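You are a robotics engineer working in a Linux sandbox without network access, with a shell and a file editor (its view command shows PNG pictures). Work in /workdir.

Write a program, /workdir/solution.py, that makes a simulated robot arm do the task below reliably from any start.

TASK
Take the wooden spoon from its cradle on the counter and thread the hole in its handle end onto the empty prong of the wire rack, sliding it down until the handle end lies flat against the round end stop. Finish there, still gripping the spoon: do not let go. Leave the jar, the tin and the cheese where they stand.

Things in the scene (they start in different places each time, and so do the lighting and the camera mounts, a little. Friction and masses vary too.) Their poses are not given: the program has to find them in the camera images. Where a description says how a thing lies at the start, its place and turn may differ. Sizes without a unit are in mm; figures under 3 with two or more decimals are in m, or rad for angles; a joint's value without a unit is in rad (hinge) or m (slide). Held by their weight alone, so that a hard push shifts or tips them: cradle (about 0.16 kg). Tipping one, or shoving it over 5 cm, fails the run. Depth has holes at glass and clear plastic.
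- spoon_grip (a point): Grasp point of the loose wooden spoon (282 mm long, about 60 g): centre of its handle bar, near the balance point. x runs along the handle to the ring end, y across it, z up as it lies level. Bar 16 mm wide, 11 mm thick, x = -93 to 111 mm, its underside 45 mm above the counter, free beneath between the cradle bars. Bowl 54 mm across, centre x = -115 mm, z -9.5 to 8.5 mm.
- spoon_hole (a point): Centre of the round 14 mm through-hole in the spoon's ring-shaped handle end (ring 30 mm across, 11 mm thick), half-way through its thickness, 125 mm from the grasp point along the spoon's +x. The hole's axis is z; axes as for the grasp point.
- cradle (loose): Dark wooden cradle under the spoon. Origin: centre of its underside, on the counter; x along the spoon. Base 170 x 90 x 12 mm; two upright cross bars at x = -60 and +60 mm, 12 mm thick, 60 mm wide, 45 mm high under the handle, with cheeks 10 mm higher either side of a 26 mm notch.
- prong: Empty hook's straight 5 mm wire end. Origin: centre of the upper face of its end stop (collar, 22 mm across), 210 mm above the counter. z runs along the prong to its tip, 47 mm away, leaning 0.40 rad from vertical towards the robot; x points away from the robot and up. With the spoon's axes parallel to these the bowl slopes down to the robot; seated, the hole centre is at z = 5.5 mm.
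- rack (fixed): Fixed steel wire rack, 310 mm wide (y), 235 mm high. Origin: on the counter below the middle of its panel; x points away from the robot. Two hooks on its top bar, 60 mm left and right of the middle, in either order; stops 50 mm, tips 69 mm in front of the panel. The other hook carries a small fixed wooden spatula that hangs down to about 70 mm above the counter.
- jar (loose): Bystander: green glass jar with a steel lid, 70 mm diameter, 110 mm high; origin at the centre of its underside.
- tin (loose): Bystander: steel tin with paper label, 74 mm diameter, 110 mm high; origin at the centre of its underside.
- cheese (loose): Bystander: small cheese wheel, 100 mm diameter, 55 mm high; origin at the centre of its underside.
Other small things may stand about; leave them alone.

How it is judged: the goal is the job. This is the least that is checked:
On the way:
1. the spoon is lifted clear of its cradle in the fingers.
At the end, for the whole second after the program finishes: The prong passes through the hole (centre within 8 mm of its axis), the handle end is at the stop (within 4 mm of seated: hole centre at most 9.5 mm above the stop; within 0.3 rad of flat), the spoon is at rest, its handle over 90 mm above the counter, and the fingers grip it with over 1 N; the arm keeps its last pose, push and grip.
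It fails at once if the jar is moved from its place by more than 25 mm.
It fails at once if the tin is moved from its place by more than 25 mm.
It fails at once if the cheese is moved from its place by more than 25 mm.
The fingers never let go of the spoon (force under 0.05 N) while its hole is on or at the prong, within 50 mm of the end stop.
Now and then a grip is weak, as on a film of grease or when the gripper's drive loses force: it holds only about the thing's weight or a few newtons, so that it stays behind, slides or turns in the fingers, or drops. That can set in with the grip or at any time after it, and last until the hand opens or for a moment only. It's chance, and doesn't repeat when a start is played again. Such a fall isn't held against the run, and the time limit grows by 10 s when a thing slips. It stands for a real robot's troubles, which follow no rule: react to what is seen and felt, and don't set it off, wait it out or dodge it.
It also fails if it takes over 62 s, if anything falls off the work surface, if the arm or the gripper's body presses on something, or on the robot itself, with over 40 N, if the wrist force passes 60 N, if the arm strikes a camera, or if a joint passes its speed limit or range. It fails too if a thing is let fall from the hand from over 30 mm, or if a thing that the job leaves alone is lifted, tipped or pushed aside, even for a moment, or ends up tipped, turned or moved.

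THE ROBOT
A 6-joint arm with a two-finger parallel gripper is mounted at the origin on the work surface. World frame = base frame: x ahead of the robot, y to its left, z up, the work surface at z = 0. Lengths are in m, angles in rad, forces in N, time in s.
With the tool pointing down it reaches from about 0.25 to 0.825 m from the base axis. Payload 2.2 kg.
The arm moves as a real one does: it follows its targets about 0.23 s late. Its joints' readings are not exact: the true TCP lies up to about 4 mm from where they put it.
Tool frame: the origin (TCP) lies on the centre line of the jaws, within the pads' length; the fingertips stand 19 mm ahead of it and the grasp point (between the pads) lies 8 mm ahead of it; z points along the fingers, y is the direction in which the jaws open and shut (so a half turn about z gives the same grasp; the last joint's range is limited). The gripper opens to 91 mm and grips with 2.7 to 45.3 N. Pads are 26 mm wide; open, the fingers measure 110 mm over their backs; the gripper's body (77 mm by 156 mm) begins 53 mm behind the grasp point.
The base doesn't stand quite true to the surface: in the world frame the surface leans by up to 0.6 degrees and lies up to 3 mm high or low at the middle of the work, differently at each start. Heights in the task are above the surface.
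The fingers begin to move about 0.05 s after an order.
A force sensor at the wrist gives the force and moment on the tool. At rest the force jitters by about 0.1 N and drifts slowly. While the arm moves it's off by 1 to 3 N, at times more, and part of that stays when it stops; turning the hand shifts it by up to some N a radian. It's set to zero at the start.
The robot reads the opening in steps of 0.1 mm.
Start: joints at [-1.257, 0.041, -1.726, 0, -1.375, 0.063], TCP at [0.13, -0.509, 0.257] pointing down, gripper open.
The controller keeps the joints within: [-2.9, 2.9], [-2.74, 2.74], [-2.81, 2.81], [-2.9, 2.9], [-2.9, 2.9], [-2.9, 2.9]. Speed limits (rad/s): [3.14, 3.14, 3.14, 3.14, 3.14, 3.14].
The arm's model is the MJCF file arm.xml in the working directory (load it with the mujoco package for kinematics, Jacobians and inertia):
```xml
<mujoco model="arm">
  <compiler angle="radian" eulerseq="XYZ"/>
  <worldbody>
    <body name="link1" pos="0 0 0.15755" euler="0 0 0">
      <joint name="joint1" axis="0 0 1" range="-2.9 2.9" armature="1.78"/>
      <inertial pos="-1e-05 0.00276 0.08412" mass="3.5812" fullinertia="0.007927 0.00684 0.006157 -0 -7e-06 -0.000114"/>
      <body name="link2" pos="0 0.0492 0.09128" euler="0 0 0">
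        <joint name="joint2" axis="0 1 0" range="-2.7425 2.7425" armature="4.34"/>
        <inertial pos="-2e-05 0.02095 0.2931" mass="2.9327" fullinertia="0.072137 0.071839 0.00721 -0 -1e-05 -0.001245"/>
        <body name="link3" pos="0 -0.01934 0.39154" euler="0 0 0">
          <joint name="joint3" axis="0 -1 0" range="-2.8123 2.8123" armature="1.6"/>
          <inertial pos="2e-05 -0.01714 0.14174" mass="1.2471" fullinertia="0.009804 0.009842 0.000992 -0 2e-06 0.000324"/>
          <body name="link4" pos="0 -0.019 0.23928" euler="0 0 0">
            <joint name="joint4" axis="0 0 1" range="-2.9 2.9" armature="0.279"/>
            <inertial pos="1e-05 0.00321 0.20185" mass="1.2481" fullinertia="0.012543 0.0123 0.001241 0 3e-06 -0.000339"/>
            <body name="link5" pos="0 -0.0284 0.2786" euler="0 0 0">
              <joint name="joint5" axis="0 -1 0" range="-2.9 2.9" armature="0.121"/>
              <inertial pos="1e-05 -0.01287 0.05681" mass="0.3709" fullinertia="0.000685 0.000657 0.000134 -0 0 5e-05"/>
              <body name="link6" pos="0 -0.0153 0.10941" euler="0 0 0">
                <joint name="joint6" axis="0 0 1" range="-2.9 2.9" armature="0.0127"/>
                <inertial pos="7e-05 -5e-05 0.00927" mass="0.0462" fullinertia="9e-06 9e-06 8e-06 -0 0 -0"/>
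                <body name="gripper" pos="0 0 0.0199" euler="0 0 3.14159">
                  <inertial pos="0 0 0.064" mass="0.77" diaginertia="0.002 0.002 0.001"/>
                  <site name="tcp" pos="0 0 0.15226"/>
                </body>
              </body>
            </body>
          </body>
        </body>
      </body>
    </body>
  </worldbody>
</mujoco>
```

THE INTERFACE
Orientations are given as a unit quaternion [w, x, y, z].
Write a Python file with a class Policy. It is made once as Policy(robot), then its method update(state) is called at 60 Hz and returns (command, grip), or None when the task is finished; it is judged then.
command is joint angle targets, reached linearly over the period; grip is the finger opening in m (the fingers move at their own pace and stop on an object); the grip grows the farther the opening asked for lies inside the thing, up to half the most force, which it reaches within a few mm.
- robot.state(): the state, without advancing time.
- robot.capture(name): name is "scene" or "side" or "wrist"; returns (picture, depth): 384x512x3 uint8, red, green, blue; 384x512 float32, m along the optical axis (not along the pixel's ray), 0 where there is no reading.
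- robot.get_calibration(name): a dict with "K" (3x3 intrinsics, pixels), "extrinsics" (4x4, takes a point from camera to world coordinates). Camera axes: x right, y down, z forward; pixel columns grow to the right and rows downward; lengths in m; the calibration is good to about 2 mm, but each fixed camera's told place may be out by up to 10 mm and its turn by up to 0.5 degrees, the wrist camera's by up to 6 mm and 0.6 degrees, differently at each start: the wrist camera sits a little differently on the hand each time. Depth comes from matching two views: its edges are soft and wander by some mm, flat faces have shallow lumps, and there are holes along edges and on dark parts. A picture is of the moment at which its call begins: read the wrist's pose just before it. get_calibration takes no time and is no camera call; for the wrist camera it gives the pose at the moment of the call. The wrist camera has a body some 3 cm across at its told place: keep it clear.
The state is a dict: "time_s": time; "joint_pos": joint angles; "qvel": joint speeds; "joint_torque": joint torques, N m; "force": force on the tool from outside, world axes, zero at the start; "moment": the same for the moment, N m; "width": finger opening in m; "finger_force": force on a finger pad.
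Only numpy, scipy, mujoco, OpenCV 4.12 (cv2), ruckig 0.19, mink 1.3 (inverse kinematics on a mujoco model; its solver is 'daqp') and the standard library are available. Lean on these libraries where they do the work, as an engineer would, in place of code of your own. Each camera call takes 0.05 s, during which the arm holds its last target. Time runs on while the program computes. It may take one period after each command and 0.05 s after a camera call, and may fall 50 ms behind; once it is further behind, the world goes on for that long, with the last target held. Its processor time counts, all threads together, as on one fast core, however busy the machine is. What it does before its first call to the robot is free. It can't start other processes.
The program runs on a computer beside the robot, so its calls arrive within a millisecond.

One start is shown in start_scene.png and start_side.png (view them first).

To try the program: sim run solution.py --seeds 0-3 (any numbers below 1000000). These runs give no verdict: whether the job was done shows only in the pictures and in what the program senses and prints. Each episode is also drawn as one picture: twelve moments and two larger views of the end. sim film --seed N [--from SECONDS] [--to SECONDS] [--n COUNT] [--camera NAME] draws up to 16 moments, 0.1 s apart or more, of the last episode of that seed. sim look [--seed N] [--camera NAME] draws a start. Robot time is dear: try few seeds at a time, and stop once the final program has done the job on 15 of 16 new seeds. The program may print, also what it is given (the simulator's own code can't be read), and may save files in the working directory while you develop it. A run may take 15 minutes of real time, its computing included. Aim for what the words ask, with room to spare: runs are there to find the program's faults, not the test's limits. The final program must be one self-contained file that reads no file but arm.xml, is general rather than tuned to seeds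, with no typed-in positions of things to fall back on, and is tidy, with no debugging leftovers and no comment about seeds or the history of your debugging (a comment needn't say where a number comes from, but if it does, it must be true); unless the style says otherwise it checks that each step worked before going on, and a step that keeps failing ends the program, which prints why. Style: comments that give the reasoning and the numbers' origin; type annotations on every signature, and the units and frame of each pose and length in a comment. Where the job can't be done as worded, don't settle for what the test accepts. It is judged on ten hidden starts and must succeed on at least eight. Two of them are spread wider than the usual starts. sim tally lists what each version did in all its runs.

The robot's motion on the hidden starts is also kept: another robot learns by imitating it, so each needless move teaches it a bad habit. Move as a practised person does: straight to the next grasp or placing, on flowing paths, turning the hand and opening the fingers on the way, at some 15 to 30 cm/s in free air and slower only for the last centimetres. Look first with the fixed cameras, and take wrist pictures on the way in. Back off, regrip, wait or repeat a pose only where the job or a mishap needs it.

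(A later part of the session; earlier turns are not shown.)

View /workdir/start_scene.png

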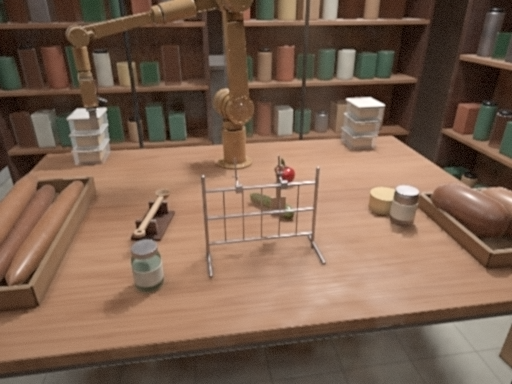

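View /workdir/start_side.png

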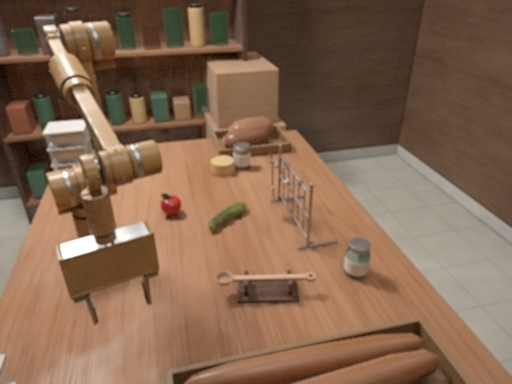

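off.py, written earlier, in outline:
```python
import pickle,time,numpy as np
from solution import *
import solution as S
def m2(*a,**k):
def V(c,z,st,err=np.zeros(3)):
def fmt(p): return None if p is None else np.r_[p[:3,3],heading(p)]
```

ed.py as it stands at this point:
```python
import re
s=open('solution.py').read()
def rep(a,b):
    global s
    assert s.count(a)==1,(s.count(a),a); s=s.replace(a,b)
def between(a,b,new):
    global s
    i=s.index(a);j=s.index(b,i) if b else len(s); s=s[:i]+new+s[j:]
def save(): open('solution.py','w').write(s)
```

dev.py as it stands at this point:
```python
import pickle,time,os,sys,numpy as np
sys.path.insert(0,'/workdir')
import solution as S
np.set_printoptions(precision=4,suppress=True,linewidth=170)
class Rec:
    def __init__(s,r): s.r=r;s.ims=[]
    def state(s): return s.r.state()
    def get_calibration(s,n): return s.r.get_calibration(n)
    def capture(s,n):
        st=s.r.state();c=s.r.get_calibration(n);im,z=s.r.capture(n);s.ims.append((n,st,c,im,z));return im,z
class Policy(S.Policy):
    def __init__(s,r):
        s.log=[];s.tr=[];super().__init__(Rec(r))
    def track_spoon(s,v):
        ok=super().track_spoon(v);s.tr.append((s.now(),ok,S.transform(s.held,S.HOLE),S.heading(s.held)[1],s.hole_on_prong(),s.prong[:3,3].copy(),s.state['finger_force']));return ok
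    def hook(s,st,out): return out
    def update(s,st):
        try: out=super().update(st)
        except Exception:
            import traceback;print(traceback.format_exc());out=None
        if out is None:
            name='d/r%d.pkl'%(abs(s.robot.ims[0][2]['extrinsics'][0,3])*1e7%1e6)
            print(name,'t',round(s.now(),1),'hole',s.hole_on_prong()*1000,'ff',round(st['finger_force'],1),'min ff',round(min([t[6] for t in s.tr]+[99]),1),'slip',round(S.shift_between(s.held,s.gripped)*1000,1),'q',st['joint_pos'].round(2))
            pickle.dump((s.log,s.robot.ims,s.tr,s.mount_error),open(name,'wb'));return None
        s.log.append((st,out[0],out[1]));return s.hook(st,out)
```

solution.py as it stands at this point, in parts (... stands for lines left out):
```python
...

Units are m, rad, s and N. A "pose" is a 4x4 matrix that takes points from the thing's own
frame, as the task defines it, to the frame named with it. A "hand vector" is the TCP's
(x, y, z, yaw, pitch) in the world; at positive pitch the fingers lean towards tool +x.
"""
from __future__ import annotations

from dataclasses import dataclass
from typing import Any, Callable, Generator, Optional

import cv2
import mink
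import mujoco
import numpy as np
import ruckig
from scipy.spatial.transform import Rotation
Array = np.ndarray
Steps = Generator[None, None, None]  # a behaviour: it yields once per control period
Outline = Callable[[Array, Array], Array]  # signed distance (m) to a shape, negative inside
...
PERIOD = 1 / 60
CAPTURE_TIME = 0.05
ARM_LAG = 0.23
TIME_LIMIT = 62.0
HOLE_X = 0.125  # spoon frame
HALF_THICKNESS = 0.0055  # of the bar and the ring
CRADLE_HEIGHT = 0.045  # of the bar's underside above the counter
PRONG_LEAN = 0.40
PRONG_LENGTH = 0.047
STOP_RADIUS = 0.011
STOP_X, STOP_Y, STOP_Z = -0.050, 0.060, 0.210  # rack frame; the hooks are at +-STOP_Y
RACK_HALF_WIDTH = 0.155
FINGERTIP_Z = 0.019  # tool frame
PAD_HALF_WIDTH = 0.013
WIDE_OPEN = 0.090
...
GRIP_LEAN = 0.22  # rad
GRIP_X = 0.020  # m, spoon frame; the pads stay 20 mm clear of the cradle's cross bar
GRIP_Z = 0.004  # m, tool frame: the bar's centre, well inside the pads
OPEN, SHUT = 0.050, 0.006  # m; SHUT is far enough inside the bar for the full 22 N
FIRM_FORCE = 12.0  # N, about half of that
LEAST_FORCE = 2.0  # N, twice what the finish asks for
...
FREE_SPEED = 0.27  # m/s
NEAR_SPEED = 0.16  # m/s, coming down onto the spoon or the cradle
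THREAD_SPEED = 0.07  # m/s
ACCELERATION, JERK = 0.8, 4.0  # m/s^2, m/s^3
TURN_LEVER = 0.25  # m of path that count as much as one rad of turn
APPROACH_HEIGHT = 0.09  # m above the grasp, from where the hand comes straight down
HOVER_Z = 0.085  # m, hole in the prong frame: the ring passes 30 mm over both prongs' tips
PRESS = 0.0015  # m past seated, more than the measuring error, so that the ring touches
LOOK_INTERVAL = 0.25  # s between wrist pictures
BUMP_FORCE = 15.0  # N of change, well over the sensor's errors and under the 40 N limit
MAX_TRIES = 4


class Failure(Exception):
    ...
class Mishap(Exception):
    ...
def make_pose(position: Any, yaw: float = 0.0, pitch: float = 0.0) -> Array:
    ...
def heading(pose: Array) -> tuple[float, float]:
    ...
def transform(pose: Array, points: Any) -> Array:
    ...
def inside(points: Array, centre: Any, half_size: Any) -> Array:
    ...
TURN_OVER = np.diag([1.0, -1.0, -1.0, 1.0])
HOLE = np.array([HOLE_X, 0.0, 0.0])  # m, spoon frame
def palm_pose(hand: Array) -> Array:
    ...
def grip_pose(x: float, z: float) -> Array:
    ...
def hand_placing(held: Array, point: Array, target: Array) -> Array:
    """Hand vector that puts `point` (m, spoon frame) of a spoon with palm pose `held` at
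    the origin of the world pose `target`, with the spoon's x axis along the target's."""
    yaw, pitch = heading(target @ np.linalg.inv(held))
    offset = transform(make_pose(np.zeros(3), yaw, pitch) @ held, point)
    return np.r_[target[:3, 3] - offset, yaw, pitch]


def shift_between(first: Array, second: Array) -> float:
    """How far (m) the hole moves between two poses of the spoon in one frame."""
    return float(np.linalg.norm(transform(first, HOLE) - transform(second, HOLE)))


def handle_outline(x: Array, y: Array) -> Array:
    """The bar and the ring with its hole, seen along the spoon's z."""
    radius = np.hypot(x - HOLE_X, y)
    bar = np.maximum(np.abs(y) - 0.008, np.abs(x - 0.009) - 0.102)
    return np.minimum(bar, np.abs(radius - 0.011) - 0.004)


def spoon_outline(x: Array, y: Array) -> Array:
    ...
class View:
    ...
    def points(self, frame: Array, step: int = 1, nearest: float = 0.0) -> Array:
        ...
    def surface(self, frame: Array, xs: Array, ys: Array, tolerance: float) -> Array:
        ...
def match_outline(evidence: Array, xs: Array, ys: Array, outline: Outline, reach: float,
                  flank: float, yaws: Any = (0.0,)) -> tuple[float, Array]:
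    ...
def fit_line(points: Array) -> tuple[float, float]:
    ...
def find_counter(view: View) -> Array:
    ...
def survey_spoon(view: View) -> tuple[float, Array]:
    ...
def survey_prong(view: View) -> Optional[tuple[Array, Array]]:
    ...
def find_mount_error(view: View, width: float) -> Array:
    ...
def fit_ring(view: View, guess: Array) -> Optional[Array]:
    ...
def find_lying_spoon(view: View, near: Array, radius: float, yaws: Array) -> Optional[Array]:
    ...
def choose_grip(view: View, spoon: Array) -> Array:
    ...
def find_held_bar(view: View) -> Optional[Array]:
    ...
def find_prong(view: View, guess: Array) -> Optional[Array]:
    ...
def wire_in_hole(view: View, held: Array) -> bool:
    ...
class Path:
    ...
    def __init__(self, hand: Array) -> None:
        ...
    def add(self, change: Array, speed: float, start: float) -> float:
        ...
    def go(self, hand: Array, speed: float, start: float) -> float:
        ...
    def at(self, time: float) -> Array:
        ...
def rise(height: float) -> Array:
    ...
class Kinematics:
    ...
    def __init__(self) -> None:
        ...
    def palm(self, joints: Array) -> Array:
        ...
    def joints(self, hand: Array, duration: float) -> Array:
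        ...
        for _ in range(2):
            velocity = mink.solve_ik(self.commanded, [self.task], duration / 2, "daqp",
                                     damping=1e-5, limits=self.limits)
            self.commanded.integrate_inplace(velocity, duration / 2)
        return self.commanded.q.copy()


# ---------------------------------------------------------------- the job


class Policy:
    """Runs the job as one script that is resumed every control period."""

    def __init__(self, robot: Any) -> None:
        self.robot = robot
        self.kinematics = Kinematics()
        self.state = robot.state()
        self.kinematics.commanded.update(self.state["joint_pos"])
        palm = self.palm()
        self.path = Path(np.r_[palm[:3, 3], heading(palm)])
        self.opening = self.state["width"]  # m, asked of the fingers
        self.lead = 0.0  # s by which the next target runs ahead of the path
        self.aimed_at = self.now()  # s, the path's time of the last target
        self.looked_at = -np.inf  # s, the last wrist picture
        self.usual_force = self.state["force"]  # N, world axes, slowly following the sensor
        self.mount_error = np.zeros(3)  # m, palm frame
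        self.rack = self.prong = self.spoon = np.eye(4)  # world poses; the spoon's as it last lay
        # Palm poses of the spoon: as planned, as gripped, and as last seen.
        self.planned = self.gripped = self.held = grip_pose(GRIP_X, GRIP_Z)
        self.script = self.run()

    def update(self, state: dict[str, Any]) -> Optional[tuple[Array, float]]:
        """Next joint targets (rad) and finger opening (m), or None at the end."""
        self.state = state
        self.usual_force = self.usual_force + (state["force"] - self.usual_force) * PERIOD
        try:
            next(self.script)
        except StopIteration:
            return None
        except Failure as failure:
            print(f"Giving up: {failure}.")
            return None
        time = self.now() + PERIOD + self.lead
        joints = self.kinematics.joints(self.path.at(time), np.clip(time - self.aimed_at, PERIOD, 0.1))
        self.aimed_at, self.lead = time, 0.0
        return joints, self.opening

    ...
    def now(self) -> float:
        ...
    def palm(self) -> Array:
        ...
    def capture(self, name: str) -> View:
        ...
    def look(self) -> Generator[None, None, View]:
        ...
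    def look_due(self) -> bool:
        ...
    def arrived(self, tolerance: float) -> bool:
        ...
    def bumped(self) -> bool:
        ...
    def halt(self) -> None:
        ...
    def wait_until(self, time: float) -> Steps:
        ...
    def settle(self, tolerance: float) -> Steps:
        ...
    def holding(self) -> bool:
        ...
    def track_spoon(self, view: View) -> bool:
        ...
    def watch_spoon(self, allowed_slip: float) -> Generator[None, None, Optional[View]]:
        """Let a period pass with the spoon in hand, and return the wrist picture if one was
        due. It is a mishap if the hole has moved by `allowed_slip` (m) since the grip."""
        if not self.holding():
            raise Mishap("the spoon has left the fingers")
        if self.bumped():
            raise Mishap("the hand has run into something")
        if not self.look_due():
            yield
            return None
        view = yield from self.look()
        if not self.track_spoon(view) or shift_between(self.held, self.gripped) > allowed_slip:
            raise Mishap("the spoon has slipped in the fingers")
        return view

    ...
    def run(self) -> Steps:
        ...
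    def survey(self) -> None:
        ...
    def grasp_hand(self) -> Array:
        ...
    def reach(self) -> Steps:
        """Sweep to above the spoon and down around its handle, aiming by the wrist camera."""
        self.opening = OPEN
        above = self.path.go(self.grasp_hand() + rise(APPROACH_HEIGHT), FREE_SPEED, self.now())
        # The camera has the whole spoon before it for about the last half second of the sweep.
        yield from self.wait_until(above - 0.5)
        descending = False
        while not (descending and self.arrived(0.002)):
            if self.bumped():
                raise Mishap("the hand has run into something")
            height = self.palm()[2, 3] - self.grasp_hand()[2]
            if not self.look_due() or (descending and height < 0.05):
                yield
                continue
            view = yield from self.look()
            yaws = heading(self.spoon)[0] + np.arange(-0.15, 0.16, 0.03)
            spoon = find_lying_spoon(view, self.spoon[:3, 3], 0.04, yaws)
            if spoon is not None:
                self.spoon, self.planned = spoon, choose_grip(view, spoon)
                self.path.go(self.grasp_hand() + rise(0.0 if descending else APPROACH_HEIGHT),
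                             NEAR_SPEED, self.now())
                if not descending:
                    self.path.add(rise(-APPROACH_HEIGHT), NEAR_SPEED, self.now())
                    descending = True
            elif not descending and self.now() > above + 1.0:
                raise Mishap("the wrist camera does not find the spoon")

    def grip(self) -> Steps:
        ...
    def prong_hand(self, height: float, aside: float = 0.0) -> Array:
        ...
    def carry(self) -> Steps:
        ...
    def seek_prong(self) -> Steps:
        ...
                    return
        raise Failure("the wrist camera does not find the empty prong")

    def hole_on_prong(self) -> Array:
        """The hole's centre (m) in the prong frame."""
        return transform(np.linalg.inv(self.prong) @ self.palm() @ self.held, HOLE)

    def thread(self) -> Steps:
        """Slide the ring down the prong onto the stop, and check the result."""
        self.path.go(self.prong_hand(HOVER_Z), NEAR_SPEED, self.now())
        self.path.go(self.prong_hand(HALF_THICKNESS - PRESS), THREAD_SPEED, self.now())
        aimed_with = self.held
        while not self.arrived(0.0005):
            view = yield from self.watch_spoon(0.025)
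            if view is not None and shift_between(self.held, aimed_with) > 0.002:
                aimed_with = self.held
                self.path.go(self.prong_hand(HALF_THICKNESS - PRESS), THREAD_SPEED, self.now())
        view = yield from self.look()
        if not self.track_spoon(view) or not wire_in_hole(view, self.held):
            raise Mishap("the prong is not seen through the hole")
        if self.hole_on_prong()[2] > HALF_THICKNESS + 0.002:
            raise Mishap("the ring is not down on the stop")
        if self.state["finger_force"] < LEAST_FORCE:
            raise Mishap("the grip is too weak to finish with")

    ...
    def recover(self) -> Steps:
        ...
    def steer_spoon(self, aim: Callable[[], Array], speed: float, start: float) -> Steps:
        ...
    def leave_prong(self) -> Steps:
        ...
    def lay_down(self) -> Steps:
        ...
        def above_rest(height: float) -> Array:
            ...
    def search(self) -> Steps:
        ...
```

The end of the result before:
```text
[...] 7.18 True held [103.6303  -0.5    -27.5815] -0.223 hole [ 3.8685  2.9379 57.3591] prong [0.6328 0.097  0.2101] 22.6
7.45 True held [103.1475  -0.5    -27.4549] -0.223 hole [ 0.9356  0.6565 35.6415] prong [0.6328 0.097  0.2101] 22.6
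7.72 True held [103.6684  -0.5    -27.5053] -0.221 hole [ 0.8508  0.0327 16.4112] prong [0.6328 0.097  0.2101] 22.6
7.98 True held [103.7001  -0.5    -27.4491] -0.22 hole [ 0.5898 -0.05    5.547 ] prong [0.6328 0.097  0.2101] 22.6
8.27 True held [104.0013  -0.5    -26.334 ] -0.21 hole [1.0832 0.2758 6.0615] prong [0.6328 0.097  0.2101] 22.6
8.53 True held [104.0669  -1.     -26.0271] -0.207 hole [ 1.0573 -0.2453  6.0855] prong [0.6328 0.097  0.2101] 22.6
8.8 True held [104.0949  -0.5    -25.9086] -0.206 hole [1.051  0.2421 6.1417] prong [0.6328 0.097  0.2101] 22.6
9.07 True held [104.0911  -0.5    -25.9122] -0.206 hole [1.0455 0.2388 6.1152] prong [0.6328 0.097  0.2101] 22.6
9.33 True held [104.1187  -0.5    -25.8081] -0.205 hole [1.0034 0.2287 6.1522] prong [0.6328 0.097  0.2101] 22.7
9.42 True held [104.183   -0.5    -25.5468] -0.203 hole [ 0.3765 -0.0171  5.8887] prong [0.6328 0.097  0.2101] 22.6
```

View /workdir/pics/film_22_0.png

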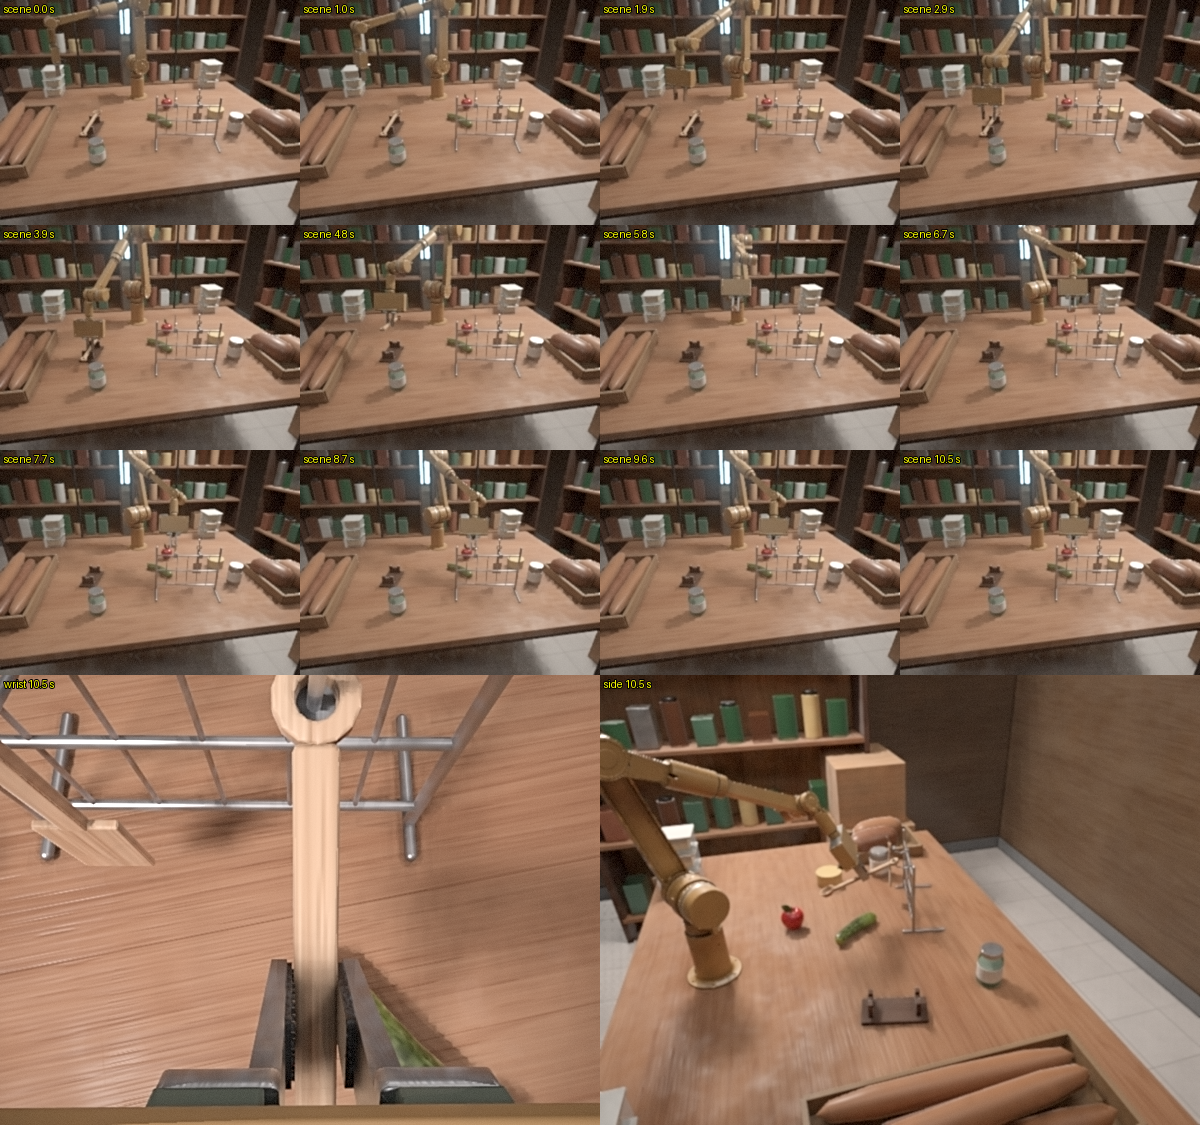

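```bash
cd /workdir; cat > lag.py <<'E'
from off import *
import sys
from scipy import signal,optimize
log,ims,tr,err=pickle.load(open(sys.argv[1],'rb'))
t=np.array([l[0]['time_s'] for l in log]);q=np.array([l[0]['joint_pos'] for l in log]);c=np.array([l[1] for l in log])
# target timeline
T=np.arange(0,t[-1],1/240)
tt=[0];cc=[c[0]]
for i in range(len(t)-1):
    e=t[i+1] if t[i+1]-t[i]<0.02 else None
    if e is None:
        tt+= [t[i+1]-1/60-1e-6,t[i+1]];cc+=[cc[-1],c[i]]
    else: tt.append(e);cc.append(c[i])
C=np.array([np.interp(T,tt,np.array(cc)[:,j]) for j in range(6)]).T
def mod(p,j):
    y=C[:,j]-C[0,j]
    for tau in p[1:]:
        a=np.exp(-1/240/abs(tau));y=signal.lfilter([1-a],[1,-a],y)
    return np.interp(t-p[0],T,y)+C[0,j]
for j in range(6):
    r=optimize.least_squares(lambda p:mod(p,j)-q[:,j],[.08,.07,.08]);print(j,r.x,r.x.sum(),r.fun.std())
p=optimize.least_squares(lambda p:np.concatenate([mod(p,j)-q[:,j] for j in range(6)]),[.08,.07,.08]).x;print(p)
M=np.array([mod(p,j) for j in range(6)]).T
for i in range(0,len(t),4):
    if t[i]>3.5: print(round(t[i],2),((q[i]-M[i])*1000).round(1),'v',log[i][0]['qvel'].round(2),((kin.palm(q[i])-kin.palm(M[i]))[:3,3]*1000).round(1))
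E
python lag.py d/r277658.pkl
```

```text
0 [0.0763 0.0383 0.1132] 0.2278660785290922 0.002195154302076521
1 [0.0814 0.0527 0.0957] 0.22980405152619776 0.002383236710666052
2 [0.0654 0.0872 0.0872] 0.23976251806146853 0.0031614423744130747
3 [0.1026 0.0022 0.1376] 0.2423257862162421 0.001670633734726486
4 [0.0528 0.0884 0.0884] 0.22958757509579145 0.001692827013505352
5 [0.0529 0.053  0.1197] 0.22556480397069914 0.0009206970341088687
[0.0604 0.0846 0.0846]
3.55 [ 0.9  2.1  1.  -1.3  1.2 -0. ] v [-0.    0.14 -0.06 -0.    0.18  0.  ] [ 0.6  0.1 -0.6]
3.62 [ 0.7  1.8  0.7 -1.2  0.4 -0.2] v [-0.    0.08 -0.03  0.    0.12 -0.  ] [ 0.3  0.1 -0.6]
3.68 [ 0.5  1.1  0.7 -0.9  0.1 -0.2] v [-0.    0.04 -0.02  0.02  0.07  0.  ] [ 0.3  0.  -0.2]
3.75 [ 0.4  0.4  0.7 -0.1 -0.1 -0.3] v [-0.    0.02 -0.01  0.    0.04  0.  ] [0.4 0.1 0.1]
3.82 [ 0.3 -0.1  0.7 -0.  -0.1 -0.3] v [-0.    0.01 -0.01  0.    0.02 -0.  ] [ 0.5 -0.   0.4]
3.88 [ 0.2 -0.4  0.6 -0.  -0.1 -0.3] v [-0.    0.01 -0.   -0.    0.01 -0.  ] [ 0.4 -0.   0.5]
3.95 [ 0.1 -0.5  0.5 -0.  -0.  -0.3] v [-0.    0.   -0.    0.    0.01 -0.  ] [ 0.4 -0.1  0.5]
4.02 [ 0.  -0.5  0.4 -0.   0.  -0.4] v [ 0.  0. -0. -0.  0. -0.] [ 0.3 -0.1  0.4]
4.08 [ 0.  -0.4  0.3 -0.   0.  -0.4] v [ 0.  0. -0. -0.  0.  0.] [ 0.2 -0.1  0.3]
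4.15 [ 0.  -0.3  0.2 -0.   0.  -0.4] v [-0.  0. -0. -0.  0.  0.] [ 0.2 -0.1  0.3]
4.27 [-0.  -0.3  0.2 -0.  -0.  -0.3] v [-0.  0. -0. -0.  0. -0.] [ 0.2 -0.1  0.3]
4.33 [-0.  -0.3  0.2 -0.  -0.  -0.3] v [ 0. -0. -0. -0. -0. -0.] [ 0.2 -0.1  0.3]
4.4 [-0.  -0.2  0.2 -0.   0.  -0.3] v [-0.  0.  0. -0.  0.  0.] [ 0.2 -0.1  0.2]
4.47 [-0.   0.2  0.1 -0.   0.6 -0.3] v [-0. -0. -0.  0.  0.  0.] [ 0.2 -0.1 -0. ]
4.58 [ 0.   4.3 -1.3 -0.1  5.3 -0.3] v [-0.   -0.03  0.   -0.   -0.1   0.  ] [-0.1  0.  -2.6]
4.65 [-0.   5.4 -3.3 -0.1  2.5 -0.2] v [-0.   -0.13  0.   -0.   -0.21  0.  ] [-2.1  0.6 -4.4]
4.72 [-0.   4.4 -6.8 -0.2  0.3 -0. ] v [ 0.   -0.22  0.    0.   -0.29 -0.  ] [-4.4  1.3 -5.6]
4.83 [ 0.1  1.7 -9.  -0.5 -1.2  0.4] v [-0.   -0.35  0.09 -0.   -0.35 -0.  ] [-5.4  1.6 -5.5]
4.9 [ 0.2  0.7 -8.5 -0.5  0.   0.8] v [-0.   -0.42  0.04  0.   -0.31  0.  ] [-4.5  1.4 -4.7]
4.97 [ 0.1  0.5 -7.2 -0.4  0.9  1.2] v [-0.01 -0.55  0.01 -0.   -0.23  0.  ] [-3.5  1.  -3.9]
5.08 [-0.1 -0.6  1.5  0.4  3.7  1.4] v [ 0.   -0.78 -0.22 -0.   -0.05 -0.  ] [ 1.7 -0.5  1.4]
5.15 [-1.  -1.8  1.9  1.5  3.6  0.6] v [-0.  -0.8 -0.3 -0.   0.   0. ] [ 1.8 -0.8  2.3]
5.22 [-3.3 -2.   1.5  4.   0.4 -0.4] v [ 0.07 -0.86 -0.36 -0.    0.    0.11] [ 0.5 -1.1  1.8]
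5.33 [-4.2 -2.6  0.9  5.2 -3.   2.5] v [ 0.31 -0.93 -0.48 -0.2   0.2   0.34] [-0.8 -0.9  1.3]
5.4 [-3.9 -3.1  0.9  4.4 -3.   3.2] v [ 0.4  -0.86 -0.49 -0.25  0.23  0.45] [-0.8 -0.9  1.5]
5.47 [-3.3 -3.1  0.9  3.9 -2.8  5. ] v [ 0.54 -0.82 -0.54 -0.37  0.28  0.61] [-0.7 -0.8  1.6]
5.53 [-2.7 -3.1  0.7  3.2 -3.3  6.1] v [ 0.64 -0.71 -0.52 -0.46  0.26  0.74] [-0.8 -0.6  1.3]
5.65 [-2.  -2.5  0.8  3.2 -5.2  5.3] v [ 0.71 -0.41 -0.35 -0.51  0.14  0.82] [-1.2 -0.4  0.7]
5.72 [-1.7 -1.7  1.2  3.7 -6.2  5.1] v [ 0.73 -0.24 -0.22 -0.51  0.06  0.84] [-1.2 -0.3  0.4]
5.78 [-1.7 -0.8  1.8  4.1 -6.7  4.7] v [ 0.74 -0.1  -0.13 -0.49  0.01  0.84] [-1.1 -0.3  0.3]
5.9 [-1.8 -0.7  2.5  4.7 -3.6  3.6] v [ 0.73 -0.   -0.02 -0.45  0.    0.77] [-0.2 -0.3  1. ]
5.97 [-1.9 -3.5  2.3  4.9  0.1  3.3] v [ 0.7   0.06 -0.   -0.43 -0.    0.77] [0.5 0.  2.7]
6.03 [-1.9 -4.8 -0.7  4.9  1.5  3.1] v [ 0.7   0.14 -0.   -0.41 -0.08  0.75] [-0.2 -0.   1.6]
6.15 [-2.1 -4.9 -8.   5.4  1.   2.9] v [ 0.68  0.23  0.1  -0.38 -0.07  0.7 ] [-2.8 -0.8 -3.3]
6.22 [-2.3 -4.6 -8.5  5.6  1.5  2.1] v [ 0.62  0.25  0.14 -0.34 -0.07  0.65] [-2.9 -1.  -3.7]
6.28 [-2.5 -4.6 -8.3  5.7  1.6  1.8] v [ 0.58  0.27  0.16 -0.31 -0.07  0.6 ] [-2.8 -1.1 -3.6]
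6.4 [-3.1 -4.5 -8.   6.1  1.9  1. ] v [ 0.44  0.26  0.16 -0.26 -0.06  0.51] [-2.6 -1.5 -3.5]
6.47 [-3.7 -4.4 -8.   6.4  2.1 -0.2] v [ 0.32  0.22  0.14 -0.2  -0.05  0.41] [-2.6 -1.8 -3.5]
6.53 [-4.2 -4.5 -8.2  6.7  2.1 -1. ] v [ 0.23  0.17  0.11 -0.16 -0.04  0.32] [-2.6 -2.1 -3.6]
6.6 [-4.6 -4.5 -8.   6.3  2.  -1.3] v [ 0.16  0.13  0.08 -0.14 -0.02  0.24] [-2.5 -2.4 -3.4]
6.72 [-4.  -3.3 -5.2  3.4 -1.  -1.1] v [ 0.05  0.12  0.03 -0.09  0.    0.13] [-1.8 -2.6 -2.2]
6.78 [-3.5 -2.3 -3.8  2.5 -4.3 -0.7] v [ 0.01  0.13  0.   -0.08  0.11  0.1 ] [-1.9 -2.9 -2. ]
6.85 [-2.7 -1.3 -2.7  1.7 -2.5 -0.4] v [ 0.    0.13 -0.   -0.07  0.15  0.09] [-1.2 -2.1 -1.5]
6.97 [ 0.8  0.1  0.6  0.7 -0.7  0.1] v [ 0.    0.14 -0.   -0.07  0.16  0.07] [-0.1  0.4  0.2]
7.03 [ 2.4  0.7  2.6  0.4 -0.1  0.3] v [-0.03  0.13 -0.   -0.07  0.17  0.07] [0.6 1.7 1.2]
7.1 [2.8 1.  4.7 0.1 0.3 0.5] v [-0.04  0.14  0.   -0.07  0.17  0.07] [1.4 2.3 2.5]
7.22 [ 2.   1.2  6.6 -0.5  1.1  0.7] v [-0.05  0.14 -0.05 -0.08  0.17  0.08] [2.4 2.4 3.7]
7.28 [ 1.4  1.4  4.9 -0.5  0.9  0.7] v [-0.05  0.14 -0.06 -0.07  0.16  0.08] [1.8 1.7 2.5]
7.35 [ 0.8  1.4  3.1 -0.5  1.1  0.8] v [-0.05  0.14 -0.05 -0.08  0.17  0.08] [1.3 1.1 1.4]
7.47 [ 0.   1.5  1.4 -0.7  1.4  0.9] v [-0.05  0.15 -0.03 -0.09  0.18  0.09] [0.8 0.5 0.3]
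7.53 [-0.2  1.6  0.9 -0.8  1.4  0.8] v [-0.05  0.15 -0.03 -0.09  0.16  0.09] [ 0.6  0.2 -0.1]
7.6 [-0.4  1.5  0.6 -0.8  1.5  0.9] v [-0.05  0.15 -0.02 -0.09  0.17  0.09] [ 0.5  0.1 -0.2]
7.67 [-0.4  1.5  0.4 -0.9  1.5  1. ] v [-0.05  0.15 -0.02 -0.1   0.16  0.1 ] [ 0.5  0.  -0.3]
7.78 [-0.5  1.6  0.1 -0.9  1.2  0.7] v [-0.04  0.13 -0.02 -0.08  0.13  0.08] [ 0.3 -0.1 -0.6]
7.85 [-0.4  1.5 -0.1 -0.6  0.7  0.4] v [-0.03  0.09 -0.01 -0.06  0.09  0.06] [ 0.1 -0.2 -0.7]
7.92 [-0.3  1.2 -0.1 -0.3  0.3  0.1] v [-0.02  0.05 -0.   -0.03  0.06  0.04] [ 0.  -0.2 -0.6]
8.03 [-0.1  0.1  0.3 -0.6  0.3  0.1] v [-0.    0.01  0.   -0.02  0.02  0.01] [0.2 0.  0.2]
8.1 [ 0.1 -0.5  0.4 -0.5  0.3  0.1] v [-0.    0.01 -0.   -0.    0.01  0.01] [0.3 0.2 0.6]
8.17 [ 0.2 -0.7  0.4 -0.4  0.2  0.1] v [-0.    0.    0.   -0.    0.    0.01] [0.3 0.2 0.7]
8.28 [ 0.2 -0.6  0.5 -0.3  0.2  0. ] v [-0.  0.  0. -0.  0.  0.] [0.3 0.2 0.7]
8.35 [ 0.1 -0.5  0.5 -0.3  0.3  0. ] v [-0.    0.    0.   -0.    0.01  0.  ] [0.3 0.2 0.6]
8.42 [ 0.1 -0.4  0.5 -0.3  0.3 -0. ] v [ 0.  0. -0. -0.  0. -0.] [0.3 0.2 0.6]
8.48 [ 0.1 -0.3  0.5 -0.3  0.3 -0. ] v [-0.    0.    0.    0.01 -0.   -0.  ] [0.3 0.2 0.6]
8.6 [ 0.  -0.2  0.5 -0.3  0.4 -0. ] v [ 0.  0.  0. -0.  0.  0.] [0.3 0.2 0.5]
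8.67 [ 0.  -0.1  0.6 -0.3  0.4 -0.1] v [-0. -0.  0.  0.  0. -0.] [0.3 0.2 0.5]
8.73 [ 0.  -0.1  0.6 -0.3  0.4 -0.1] v [ 0.  0.  0. -0.  0.  0.] [0.3 0.2 0.5]
8.85 [ 0.  -0.1  0.6 -0.3  0.4 -0.1] v [-0.  0.  0. -0. -0.  0.] [0.3 0.2 0.5]
8.92 [-0.  -0.1  0.6 -0.3  0.4 -0.1] v [-0. -0.  0. -0.  0.  0.] [0.3 0.2 0.5]
8.98 [-0.  -0.1  0.6 -0.3  0.4 -0.1] v [ 0.  0. -0. -0.  0.  0.] [0.3 0.2 0.5]
9.1 [-0.  -0.   0.5 -0.3  0.4 -0.1] v [-0. -0. -0. -0. -0.  0.] [0.3 0.2 0.4]
9.17 [-0.   0.   0.6 -0.3  0.4 -0.1] v [-0. -0. -0. -0.  0.  0.] [0.3 0.2 0.4]
9.23 [-0.   0.   0.6 -0.3  0.4 -0.1] v [-0.  0.  0.  0.  0. -0.] [0.3 0.2 0.4]
9.35 [-0.   0.   0.4 -0.3  0.4 -0.1] v [ 0.    0.   -0.01  0.   -0.   -0.01] [0.2 0.1 0.3]
```

```bash
cd /workdir; cat > pr.py <<'E'
from off import *
import sys,cv2
evs=[]
for f in sys.argv[1:]:
  log,ims,tr,err=pickle.load(open(f,'rb'))
  rack,prong=survey_prong(V(ims[0][2],ims[0][4],ims[0][1]));fin=tr[-1][5];print(f,fmt(prong))
  for n,st,c,im,z in ims[3:]:
    v=V(c,z,st,err)
    if st['width']>.02: continue
    h=transform(np.linalg.inv(prong)@v.palm,[.103,0,-.027])
    if -.22<h[1]<-.01:
        p=find_prong(v,prong);print(round(st['time_s'],2),h,None if p is None else ((p[:3,3]-fin)*1000,heading(p)[0]),sc())
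        zc=cv2.applyColorMap(np.clip((z-0.08)/.3*255,0,255).astype('u1'),cv2.COLORMAP_TURBO); zc[z==0]=0;evs.append(np.hstack([im[:200,:300,::-1],zc[:200,:300]]))
while len(evs)%3:evs.append(evs[0]*0)
cv2.imwrite('pics/w.png',np.vstack([np.hstack(evs[i:i+3]) for i in range(0,len(evs),3)]))
E
python pr.py d/r*.pkl
```

View /workdir/pics/w.png

```text
d/r277658.pkl [ 0.6323  0.1082  0.21   -0.13    0.4   ]
5.8 [-0.0009 -0.2116  0.0828] None []
6.07 [-0.0011 -0.1354  0.0852] (array([ 0.6681, -0.1401, -0.1824]), -0.15667127125148664) [0.68]
6.33 [-0.0036 -0.0622  0.0821] (array([-0.0036,  0.    , -0.0074]), -0.1581117671129409) [0.69]
6.6 [-0.0019 -0.0214  0.0815] None [0.39]
6.87 [ 0.0004 -0.0126  0.0736] None []
7.67 [ 0.002  -0.0102  0.0196] None [0.47]
7.93 [ 0.0015 -0.0106  0.0058] None [0.49]
8.22 [ 0.0021 -0.0101  0.0046] None [0.45]
8.48 [ 0.0021 -0.0102  0.0043] None [0.47]
8.75 [ 0.0021 -0.0102  0.0042] None [0.46]
9.02 [ 0.0021 -0.0102  0.0042] None [0.46]
9.28 [ 0.0021 -0.0102  0.0041] None [0.47]
9.37 [ 0.0018 -0.0103  0.0039] None [0.47]
d/r409570.pkl [0.643  0.0976 0.21   0.01   0.4   ]
5.68 [-0.0001 -0.2141  0.084 ] None []
5.95 [-0.     -0.1462  0.0851] (array([0.3901, 0.4122, 0.7529]), 0.0006421138999527891) [0.68]
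6.22 [ 0.0012 -0.0704  0.0863] (array([0.386 , 0.0877, 0.1901]), -0.002334802429503383) [0.67]
6.48 [-0.0016 -0.0193  0.0906] None [0.51]
d/r486716.pkl [0.6049 0.1733 0.21   0.03   0.4   ]
5.96 [ 0.0004 -0.1878  0.0847] None []
6.22 [ 0.0016 -0.1171  0.0874] (array([0., 0., 0.]), 0.011330610180331529) [0.67]
6.49 [-0.0038 -0.0493  0.0825] (array([-0.0959, -0.106 , -0.056 ]), 0.010841168559909844) [0.66]
d/r577348.pkl [ 0.5804  0.1232  0.21   -0.18    0.4   ]
5.93 [-0.0015 -0.1754  0.0771] None []
6.2 [-0.0016 -0.1034  0.0771] (array([0., 0., 0.]), -0.20539495827699356) [0.68]
6.47 [-0.002  -0.0404  0.0776] (array([ 0.2952,  0.5292, -0.2139]), -0.19836451603944236) [0.67]
```

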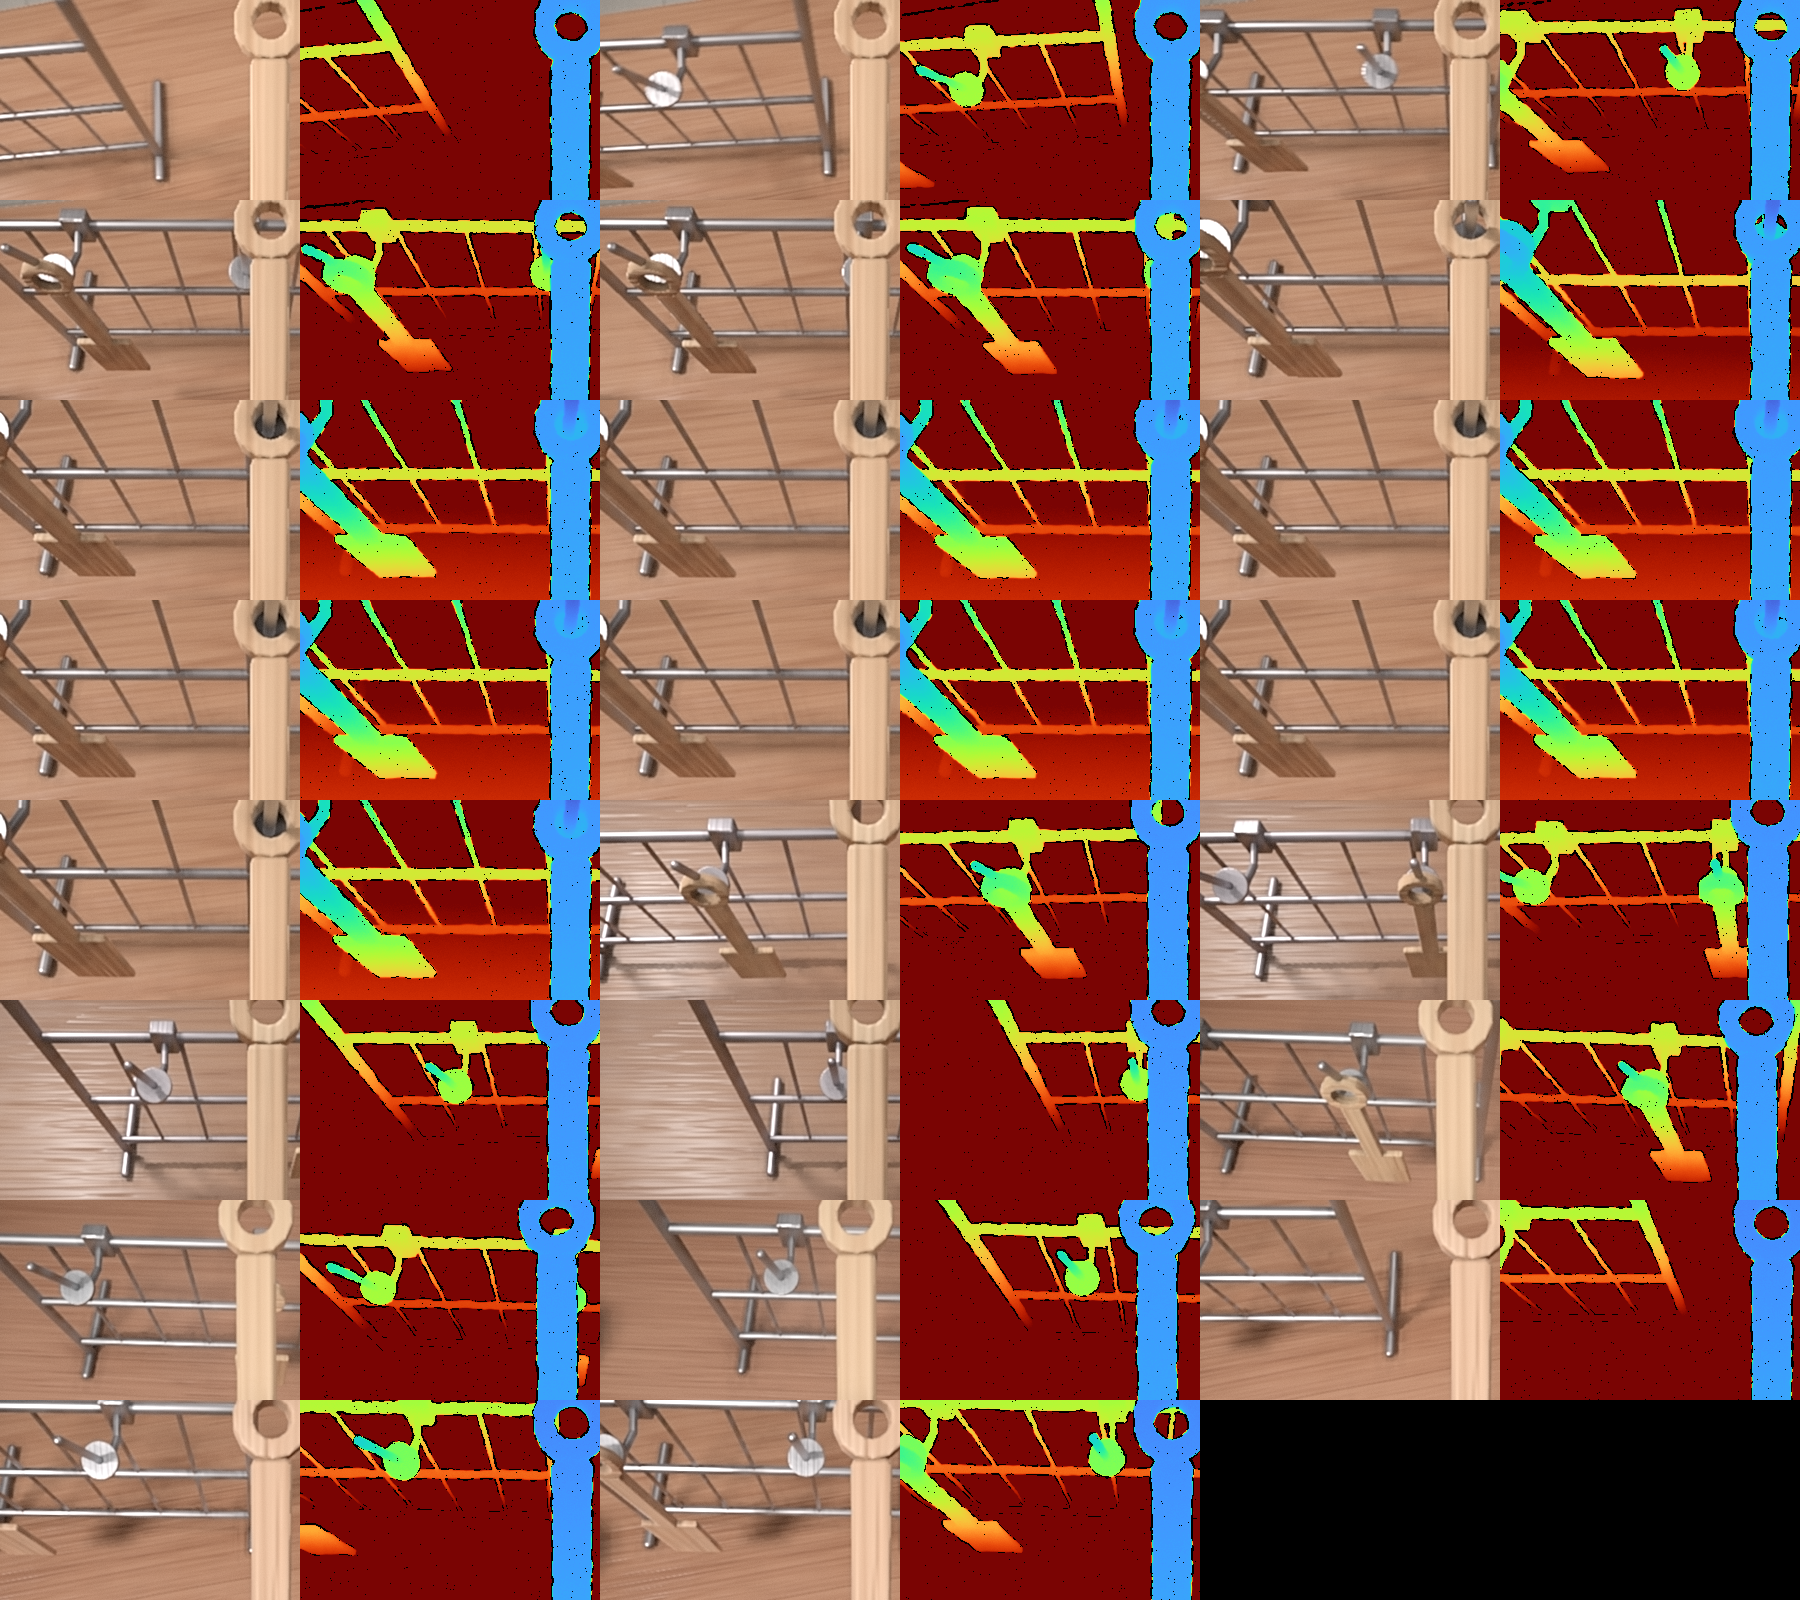

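```bash
cd /workdir; python - <<'E'
from ed import *
rep("from dataclasses import","from collections import deque\nfrom dataclasses import")
rep('''# ---------------------------------------------------------------- the job
''','''class FrictionTrim:
    """Joint friction drags the TCP up to 5 mm off its path, as much as the hole's play. This
    compares the joints with a model of a frictionless arm and pushes against the difference."""

    GAIN = 1.5  # well short of the 5 or so at which a loop with this lag would ring
    LIMIT = 0.015  # rad, so that it does not force its way when something is in the way
    # Fitted to the arm's response: a dead time, then two equal first-order lags.
    DEAD_PERIODS = 4
    STAGE_LAG = (ARM_LAG - DEAD_PERIODS * PERIOD) / 2  # s

    def __init__(self, joints: Array, time: float) -> None:
        self.target = self.halfway = self.expected = joints  # rad
        self.pending = deque([joints] * self.DEAD_PERIODS)
        self.time = time  # s

    def command(self, target: Array, measured: Array, time: float) -> Array:
        """The command for joint angles `target`, given those `measured` at `time` (rad, s)."""
        share = PERIOD / (PERIOD + self.STAGE_LAG)
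        for _ in range(round((time - self.time) / PERIOD)):
            self.pending.append(self.target)
            self.halfway = self.halfway + share * (self.pending.popleft() - self.halfway)
            self.expected = self.expected + share * (self.halfway - self.expected)
        self.target, self.time = target, time
        return target + np.clip(self.GAIN * (self.expected - measured), -self.LIMIT, self.LIMIT)


# ---------------------------------------------------------------- the job
''')
rep('''        palm = self.palm()
        self.path''','''        self.trim = FrictionTrim(self.state["joint_pos"], self.now())
        palm = self.palm()
        self.path''')
rep("        return joints, self.opening","        return self.trim.command(joints, self.state[\"joint_pos\"], self.now()), self.opening")
rep('''        # The camera has the whole spoon before it for about the last half second of the sweep.
        yield from self.wait_until(above - 0.5)
''','''        # The spoon comes into the picture over the last 0.15 m of the sweep.
        yield from self.wait_until(above - 0.7)
''')
rep("self.path.add(rise(-APPROACH_HEIGHT), NEAR_SPEED, self.now())","self.path.add(rise(-APPROACH_HEIGHT), NEAR_SPEED, max(self.now(), above - 0.45))")
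between("def shift_between","def handle_outline",'''def slip_between(first: Array, second: Array) -> float:
    """How far (m) the spoon has slipped between two palm poses: the hole's shift, or twice
    the bar's shift along the pads, which have only 15 mm to spare, if that is more."""
    at_hole = transform(first, HOLE) - transform(second, HOLE)
    at_pads = np.linalg.inv(first)[2, 3] - np.linalg.inv(second)[2, 3]
    return float(max(np.linalg.norm(at_hole), 2 * abs(at_pads)))


''')
rep("if the hole has moved by `allowed_slip` (m) since the grip","if it has slipped by `allowed_slip` (m) since the grip")
rep("shift_between(self.held, self.gripped)","slip_between(self.held, self.gripped)")
between("    def thread(self)","        view = yield from self.look()\n        if not self.track_spoon(view) or not wire",'''    def slide(self, height: float, done: Callable[[Array], bool]) -> Steps:
        """Send the hole to `height` (m) on the prong's axis, making up for any small slip,
        until `done` holds for its centre (m, prong frame)."""
        aimed_with = self.held
        deadline = self.path.go(self.prong_hand(height), THREAD_SPEED, self.now()) + 1.5
        while not done(self.hole_on_prong()):
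            if self.now() > deadline:
                raise Mishap("the ring does not go where it is sent")
            yield from self.watch_spoon(0.025)
            if slip_between(self.held, aimed_with) > 0.002:
                aimed_with = self.held
                self.path.go(self.prong_hand(height), THREAD_SPEED, self.now())

    def thread(self) -> Steps:
        """Slide the ring down the prong onto the stop, and check the result."""
        # The ring goes on past the tip only once it is lined up to a third of the hole's play.
        clear = PRONG_LENGTH + HALF_THICKNESS + 0.006
        yield from self.slide(clear, lambda hole: hole[2] < clear + 0.018 and np.hypot(*hole[:2]) < 0.0015)
        yield from self.slide(HALF_THICKNESS - PRESS, lambda hole: (
            hole[2] < HALF_THICKNESS + 0.0015 and self.now() > self.path.end + 1.5 * ARM_LAG))
''')
rep("PRESS = 0.0015","PRESS = 0.0012")
save()
E
sed -i 's/S.shift_between/S.slip_between/' dev.py
python - <<'E'
s=open('/workdir/dev.py').read()
s=s.replace("s.log.append((st,out[0],out[1]));","h=s.hole_on_prong();s.mx=max(getattr(s,'mx',0),np.hypot(*h[:2]) if (np.hypot(*h[:2])<.02 and .008<h[2]<.056) else 0);s.log.append((st,out[0],out[1]));").replace("'ff',round(st","'maxlat',round(getattr(s,'mx',0)*1000,1),'ff',round(st")
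s=s.replace("'min ff',round(min([t[6] for t in s.tr]+[99]),1)","'weak ticks',sum(l[0]['finger_force']<12 and l[0]['width']<.0165 for l in s.log)")
open('/workdir/dev.py','w').write(s)
E
rm d/r*; sim run dev.py --seeds 2-9
```

```text
seed 2: ran (9.52 s, 0.5 s of it while the program computed)
  peaks (forces smoothed over 0.04 s; joint_speed as a share of its limit): {'wrist_N': 2.62, 'joint_speed': 0.29}
  printed:
    The spoon is threaded, seated and held.
    d/r277658.pkl t 8.2 hole [0.7766 0.1154 6.3686] maxlat 1.8 ff 22.6 weak ticks 1 slip 1.4 q [ 0.42 -0.18 -2.25 -0.59 -0.61  0.99]
seed 3: ran (9.75 s, 0.53 s of it while the program computed)
  peaks (forces smoothed over 0.04 s; joint_speed as a share of its limit): {'wrist_N': 2.01, 'joint_speed': 0.38}
  printed:
    The spoon is threaded, seated and held.
    d/r409570.pkl t 8.4 hole [0.2003 0.054  4.9158] maxlat 1.1 ff 22.6 weak ticks 1 slip 0.3 q [ 0.33 -0.21 -2.27 -0.39 -0.52  0.61]
seed 4: ran (9.56 s, 0.29 s of it while the program computed)
  peaks (forces smoothed over 0.04 s; joint_speed as a share of its limit): {'wrist_N': 2.52, 'joint_speed': 0.24}
  printed:
    The spoon is threaded, seated and held.
    d/r738860.pkl t 8.3 hole [ 0.7464 -0.257   5.7223] maxlat 1.6 ff 22.6 weak ticks 1 slip 0.8 q [ 0.38 -0.18 -2.24 -0.45 -0.54  0.72]
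seed 5: ran (19.47 s, 1.56 s of it while the program computed)
  peaks (forces smoothed over 0.04 s; joint_speed as a share of its limit): {'wrist_N': 3.66, 'joint_speed': 0.19}
  printed:
    At 4.0 s the ring is not seen ahead of the fingers.
    At 8.7 s the ring is not seen ahead of the fingers.
    At 13.3 s the ring is not seen ahead of the fingers.
    At 18.1 s the ring is not seen ahead of the fingers.
    Giving up: 4 tries have failed.
    d/r718203.pkl t 18.1 hole [ -72.6087 -500.3402 -145.3768] maxlat 0 ff 22.6 weak ticks 7 slip 1.5 q [-0.56  0.21 -1.99  0.09 -0.75 -0.35]
seed 6: ran (15.77 s, 0.47 s of it while the program computed)
  peaks (forces smoothed over 0.04 s; joint_speed as a share of its limit): {'wrist_N': 1.99, 'joint_speed': 0.26}
  printed:
    At 6.0 s the spoon has slipped in the fingers.
    The spoon is threaded, seated and held.
    d/r651401.pkl t 14.4 hole [0.3317 0.0502 4.3153] maxlat 0.8 ff 22.6 weak ticks 3 slip 0.5 q [ 0.07 -0.53 -2.44  0.07 -0.61 -0.12]
seed 7: ran (10.12 s, 0.43 s of it while the program computed)
  peaks (forces smoothed over 0.04 s; joint_speed as a share of its limit): {'wrist_N': 3.14, 'joint_speed': 0.41}
  printed:
    The spoon is threaded, seated and held.
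    d/r288676.pkl t 8.7 hole [0.5197 0.3922 5.7901] maxlat 2.7 ff 22.6 weak ticks 1 slip 1.6 q [ 0.6  -0.3  -2.35 -0.62 -0.69  1.1 ]
seed 8: ran (10.06 s, 0.39 s of it while the program computed)
  peaks (forces smoothed over 0.04 s; joint_speed as a share of its limit): {'wrist_N': 2.61, 'joint_speed': 0.48}
  printed:
    The spoon is threaded, seated and held.
    d/r614838.pkl t 8.7 hole [ 0.1203 -0.2938  6.3628] maxlat 1.2 ff 22.6 weak ticks 1 slip 1.9 q [ 0.58 -0.02 -2.12 -0.66 -0.65  1.15]
seed 9: ran (9.87 s, 0.47 s of it while the program computed)
  peaks (forces smoothed over 0.04 s; joint_speed as a share of its limit): {'wrist_N': 3.76, 'joint_speed': 0.57}
  printed:
    The spoon is threaded, seated and held.
    d/r306199.pkl t 8.5 hole [0.2682 0.2455 5.7223] maxlat 2.7 ff 22.6 weak ticks 1 slip 1.0 q [ 0.43 -0.47 -2.47 -0.55 -0.69  0.96]
seed 2 drawn, picture: /workdir/pics/film_30_2.png
seed 3 drawn, picture: /workdir/pics/film_30_3.png
seed 4 drawn, picture: /workdir/pics/film_30_4.png
seed 5 drawn, picture: /workdir/pics/film_30_5.png
seed 6 drawn, picture: /workdir/pics/film_30_6.png
seed 7 drawn, picture: /workdir/pics/film_30_7.png
seed 8 drawn, picture: /workdir/pics/film_30_8.png
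seed 9 drawn, picture: /workdir/pics/film_30_9.png
8 run
```

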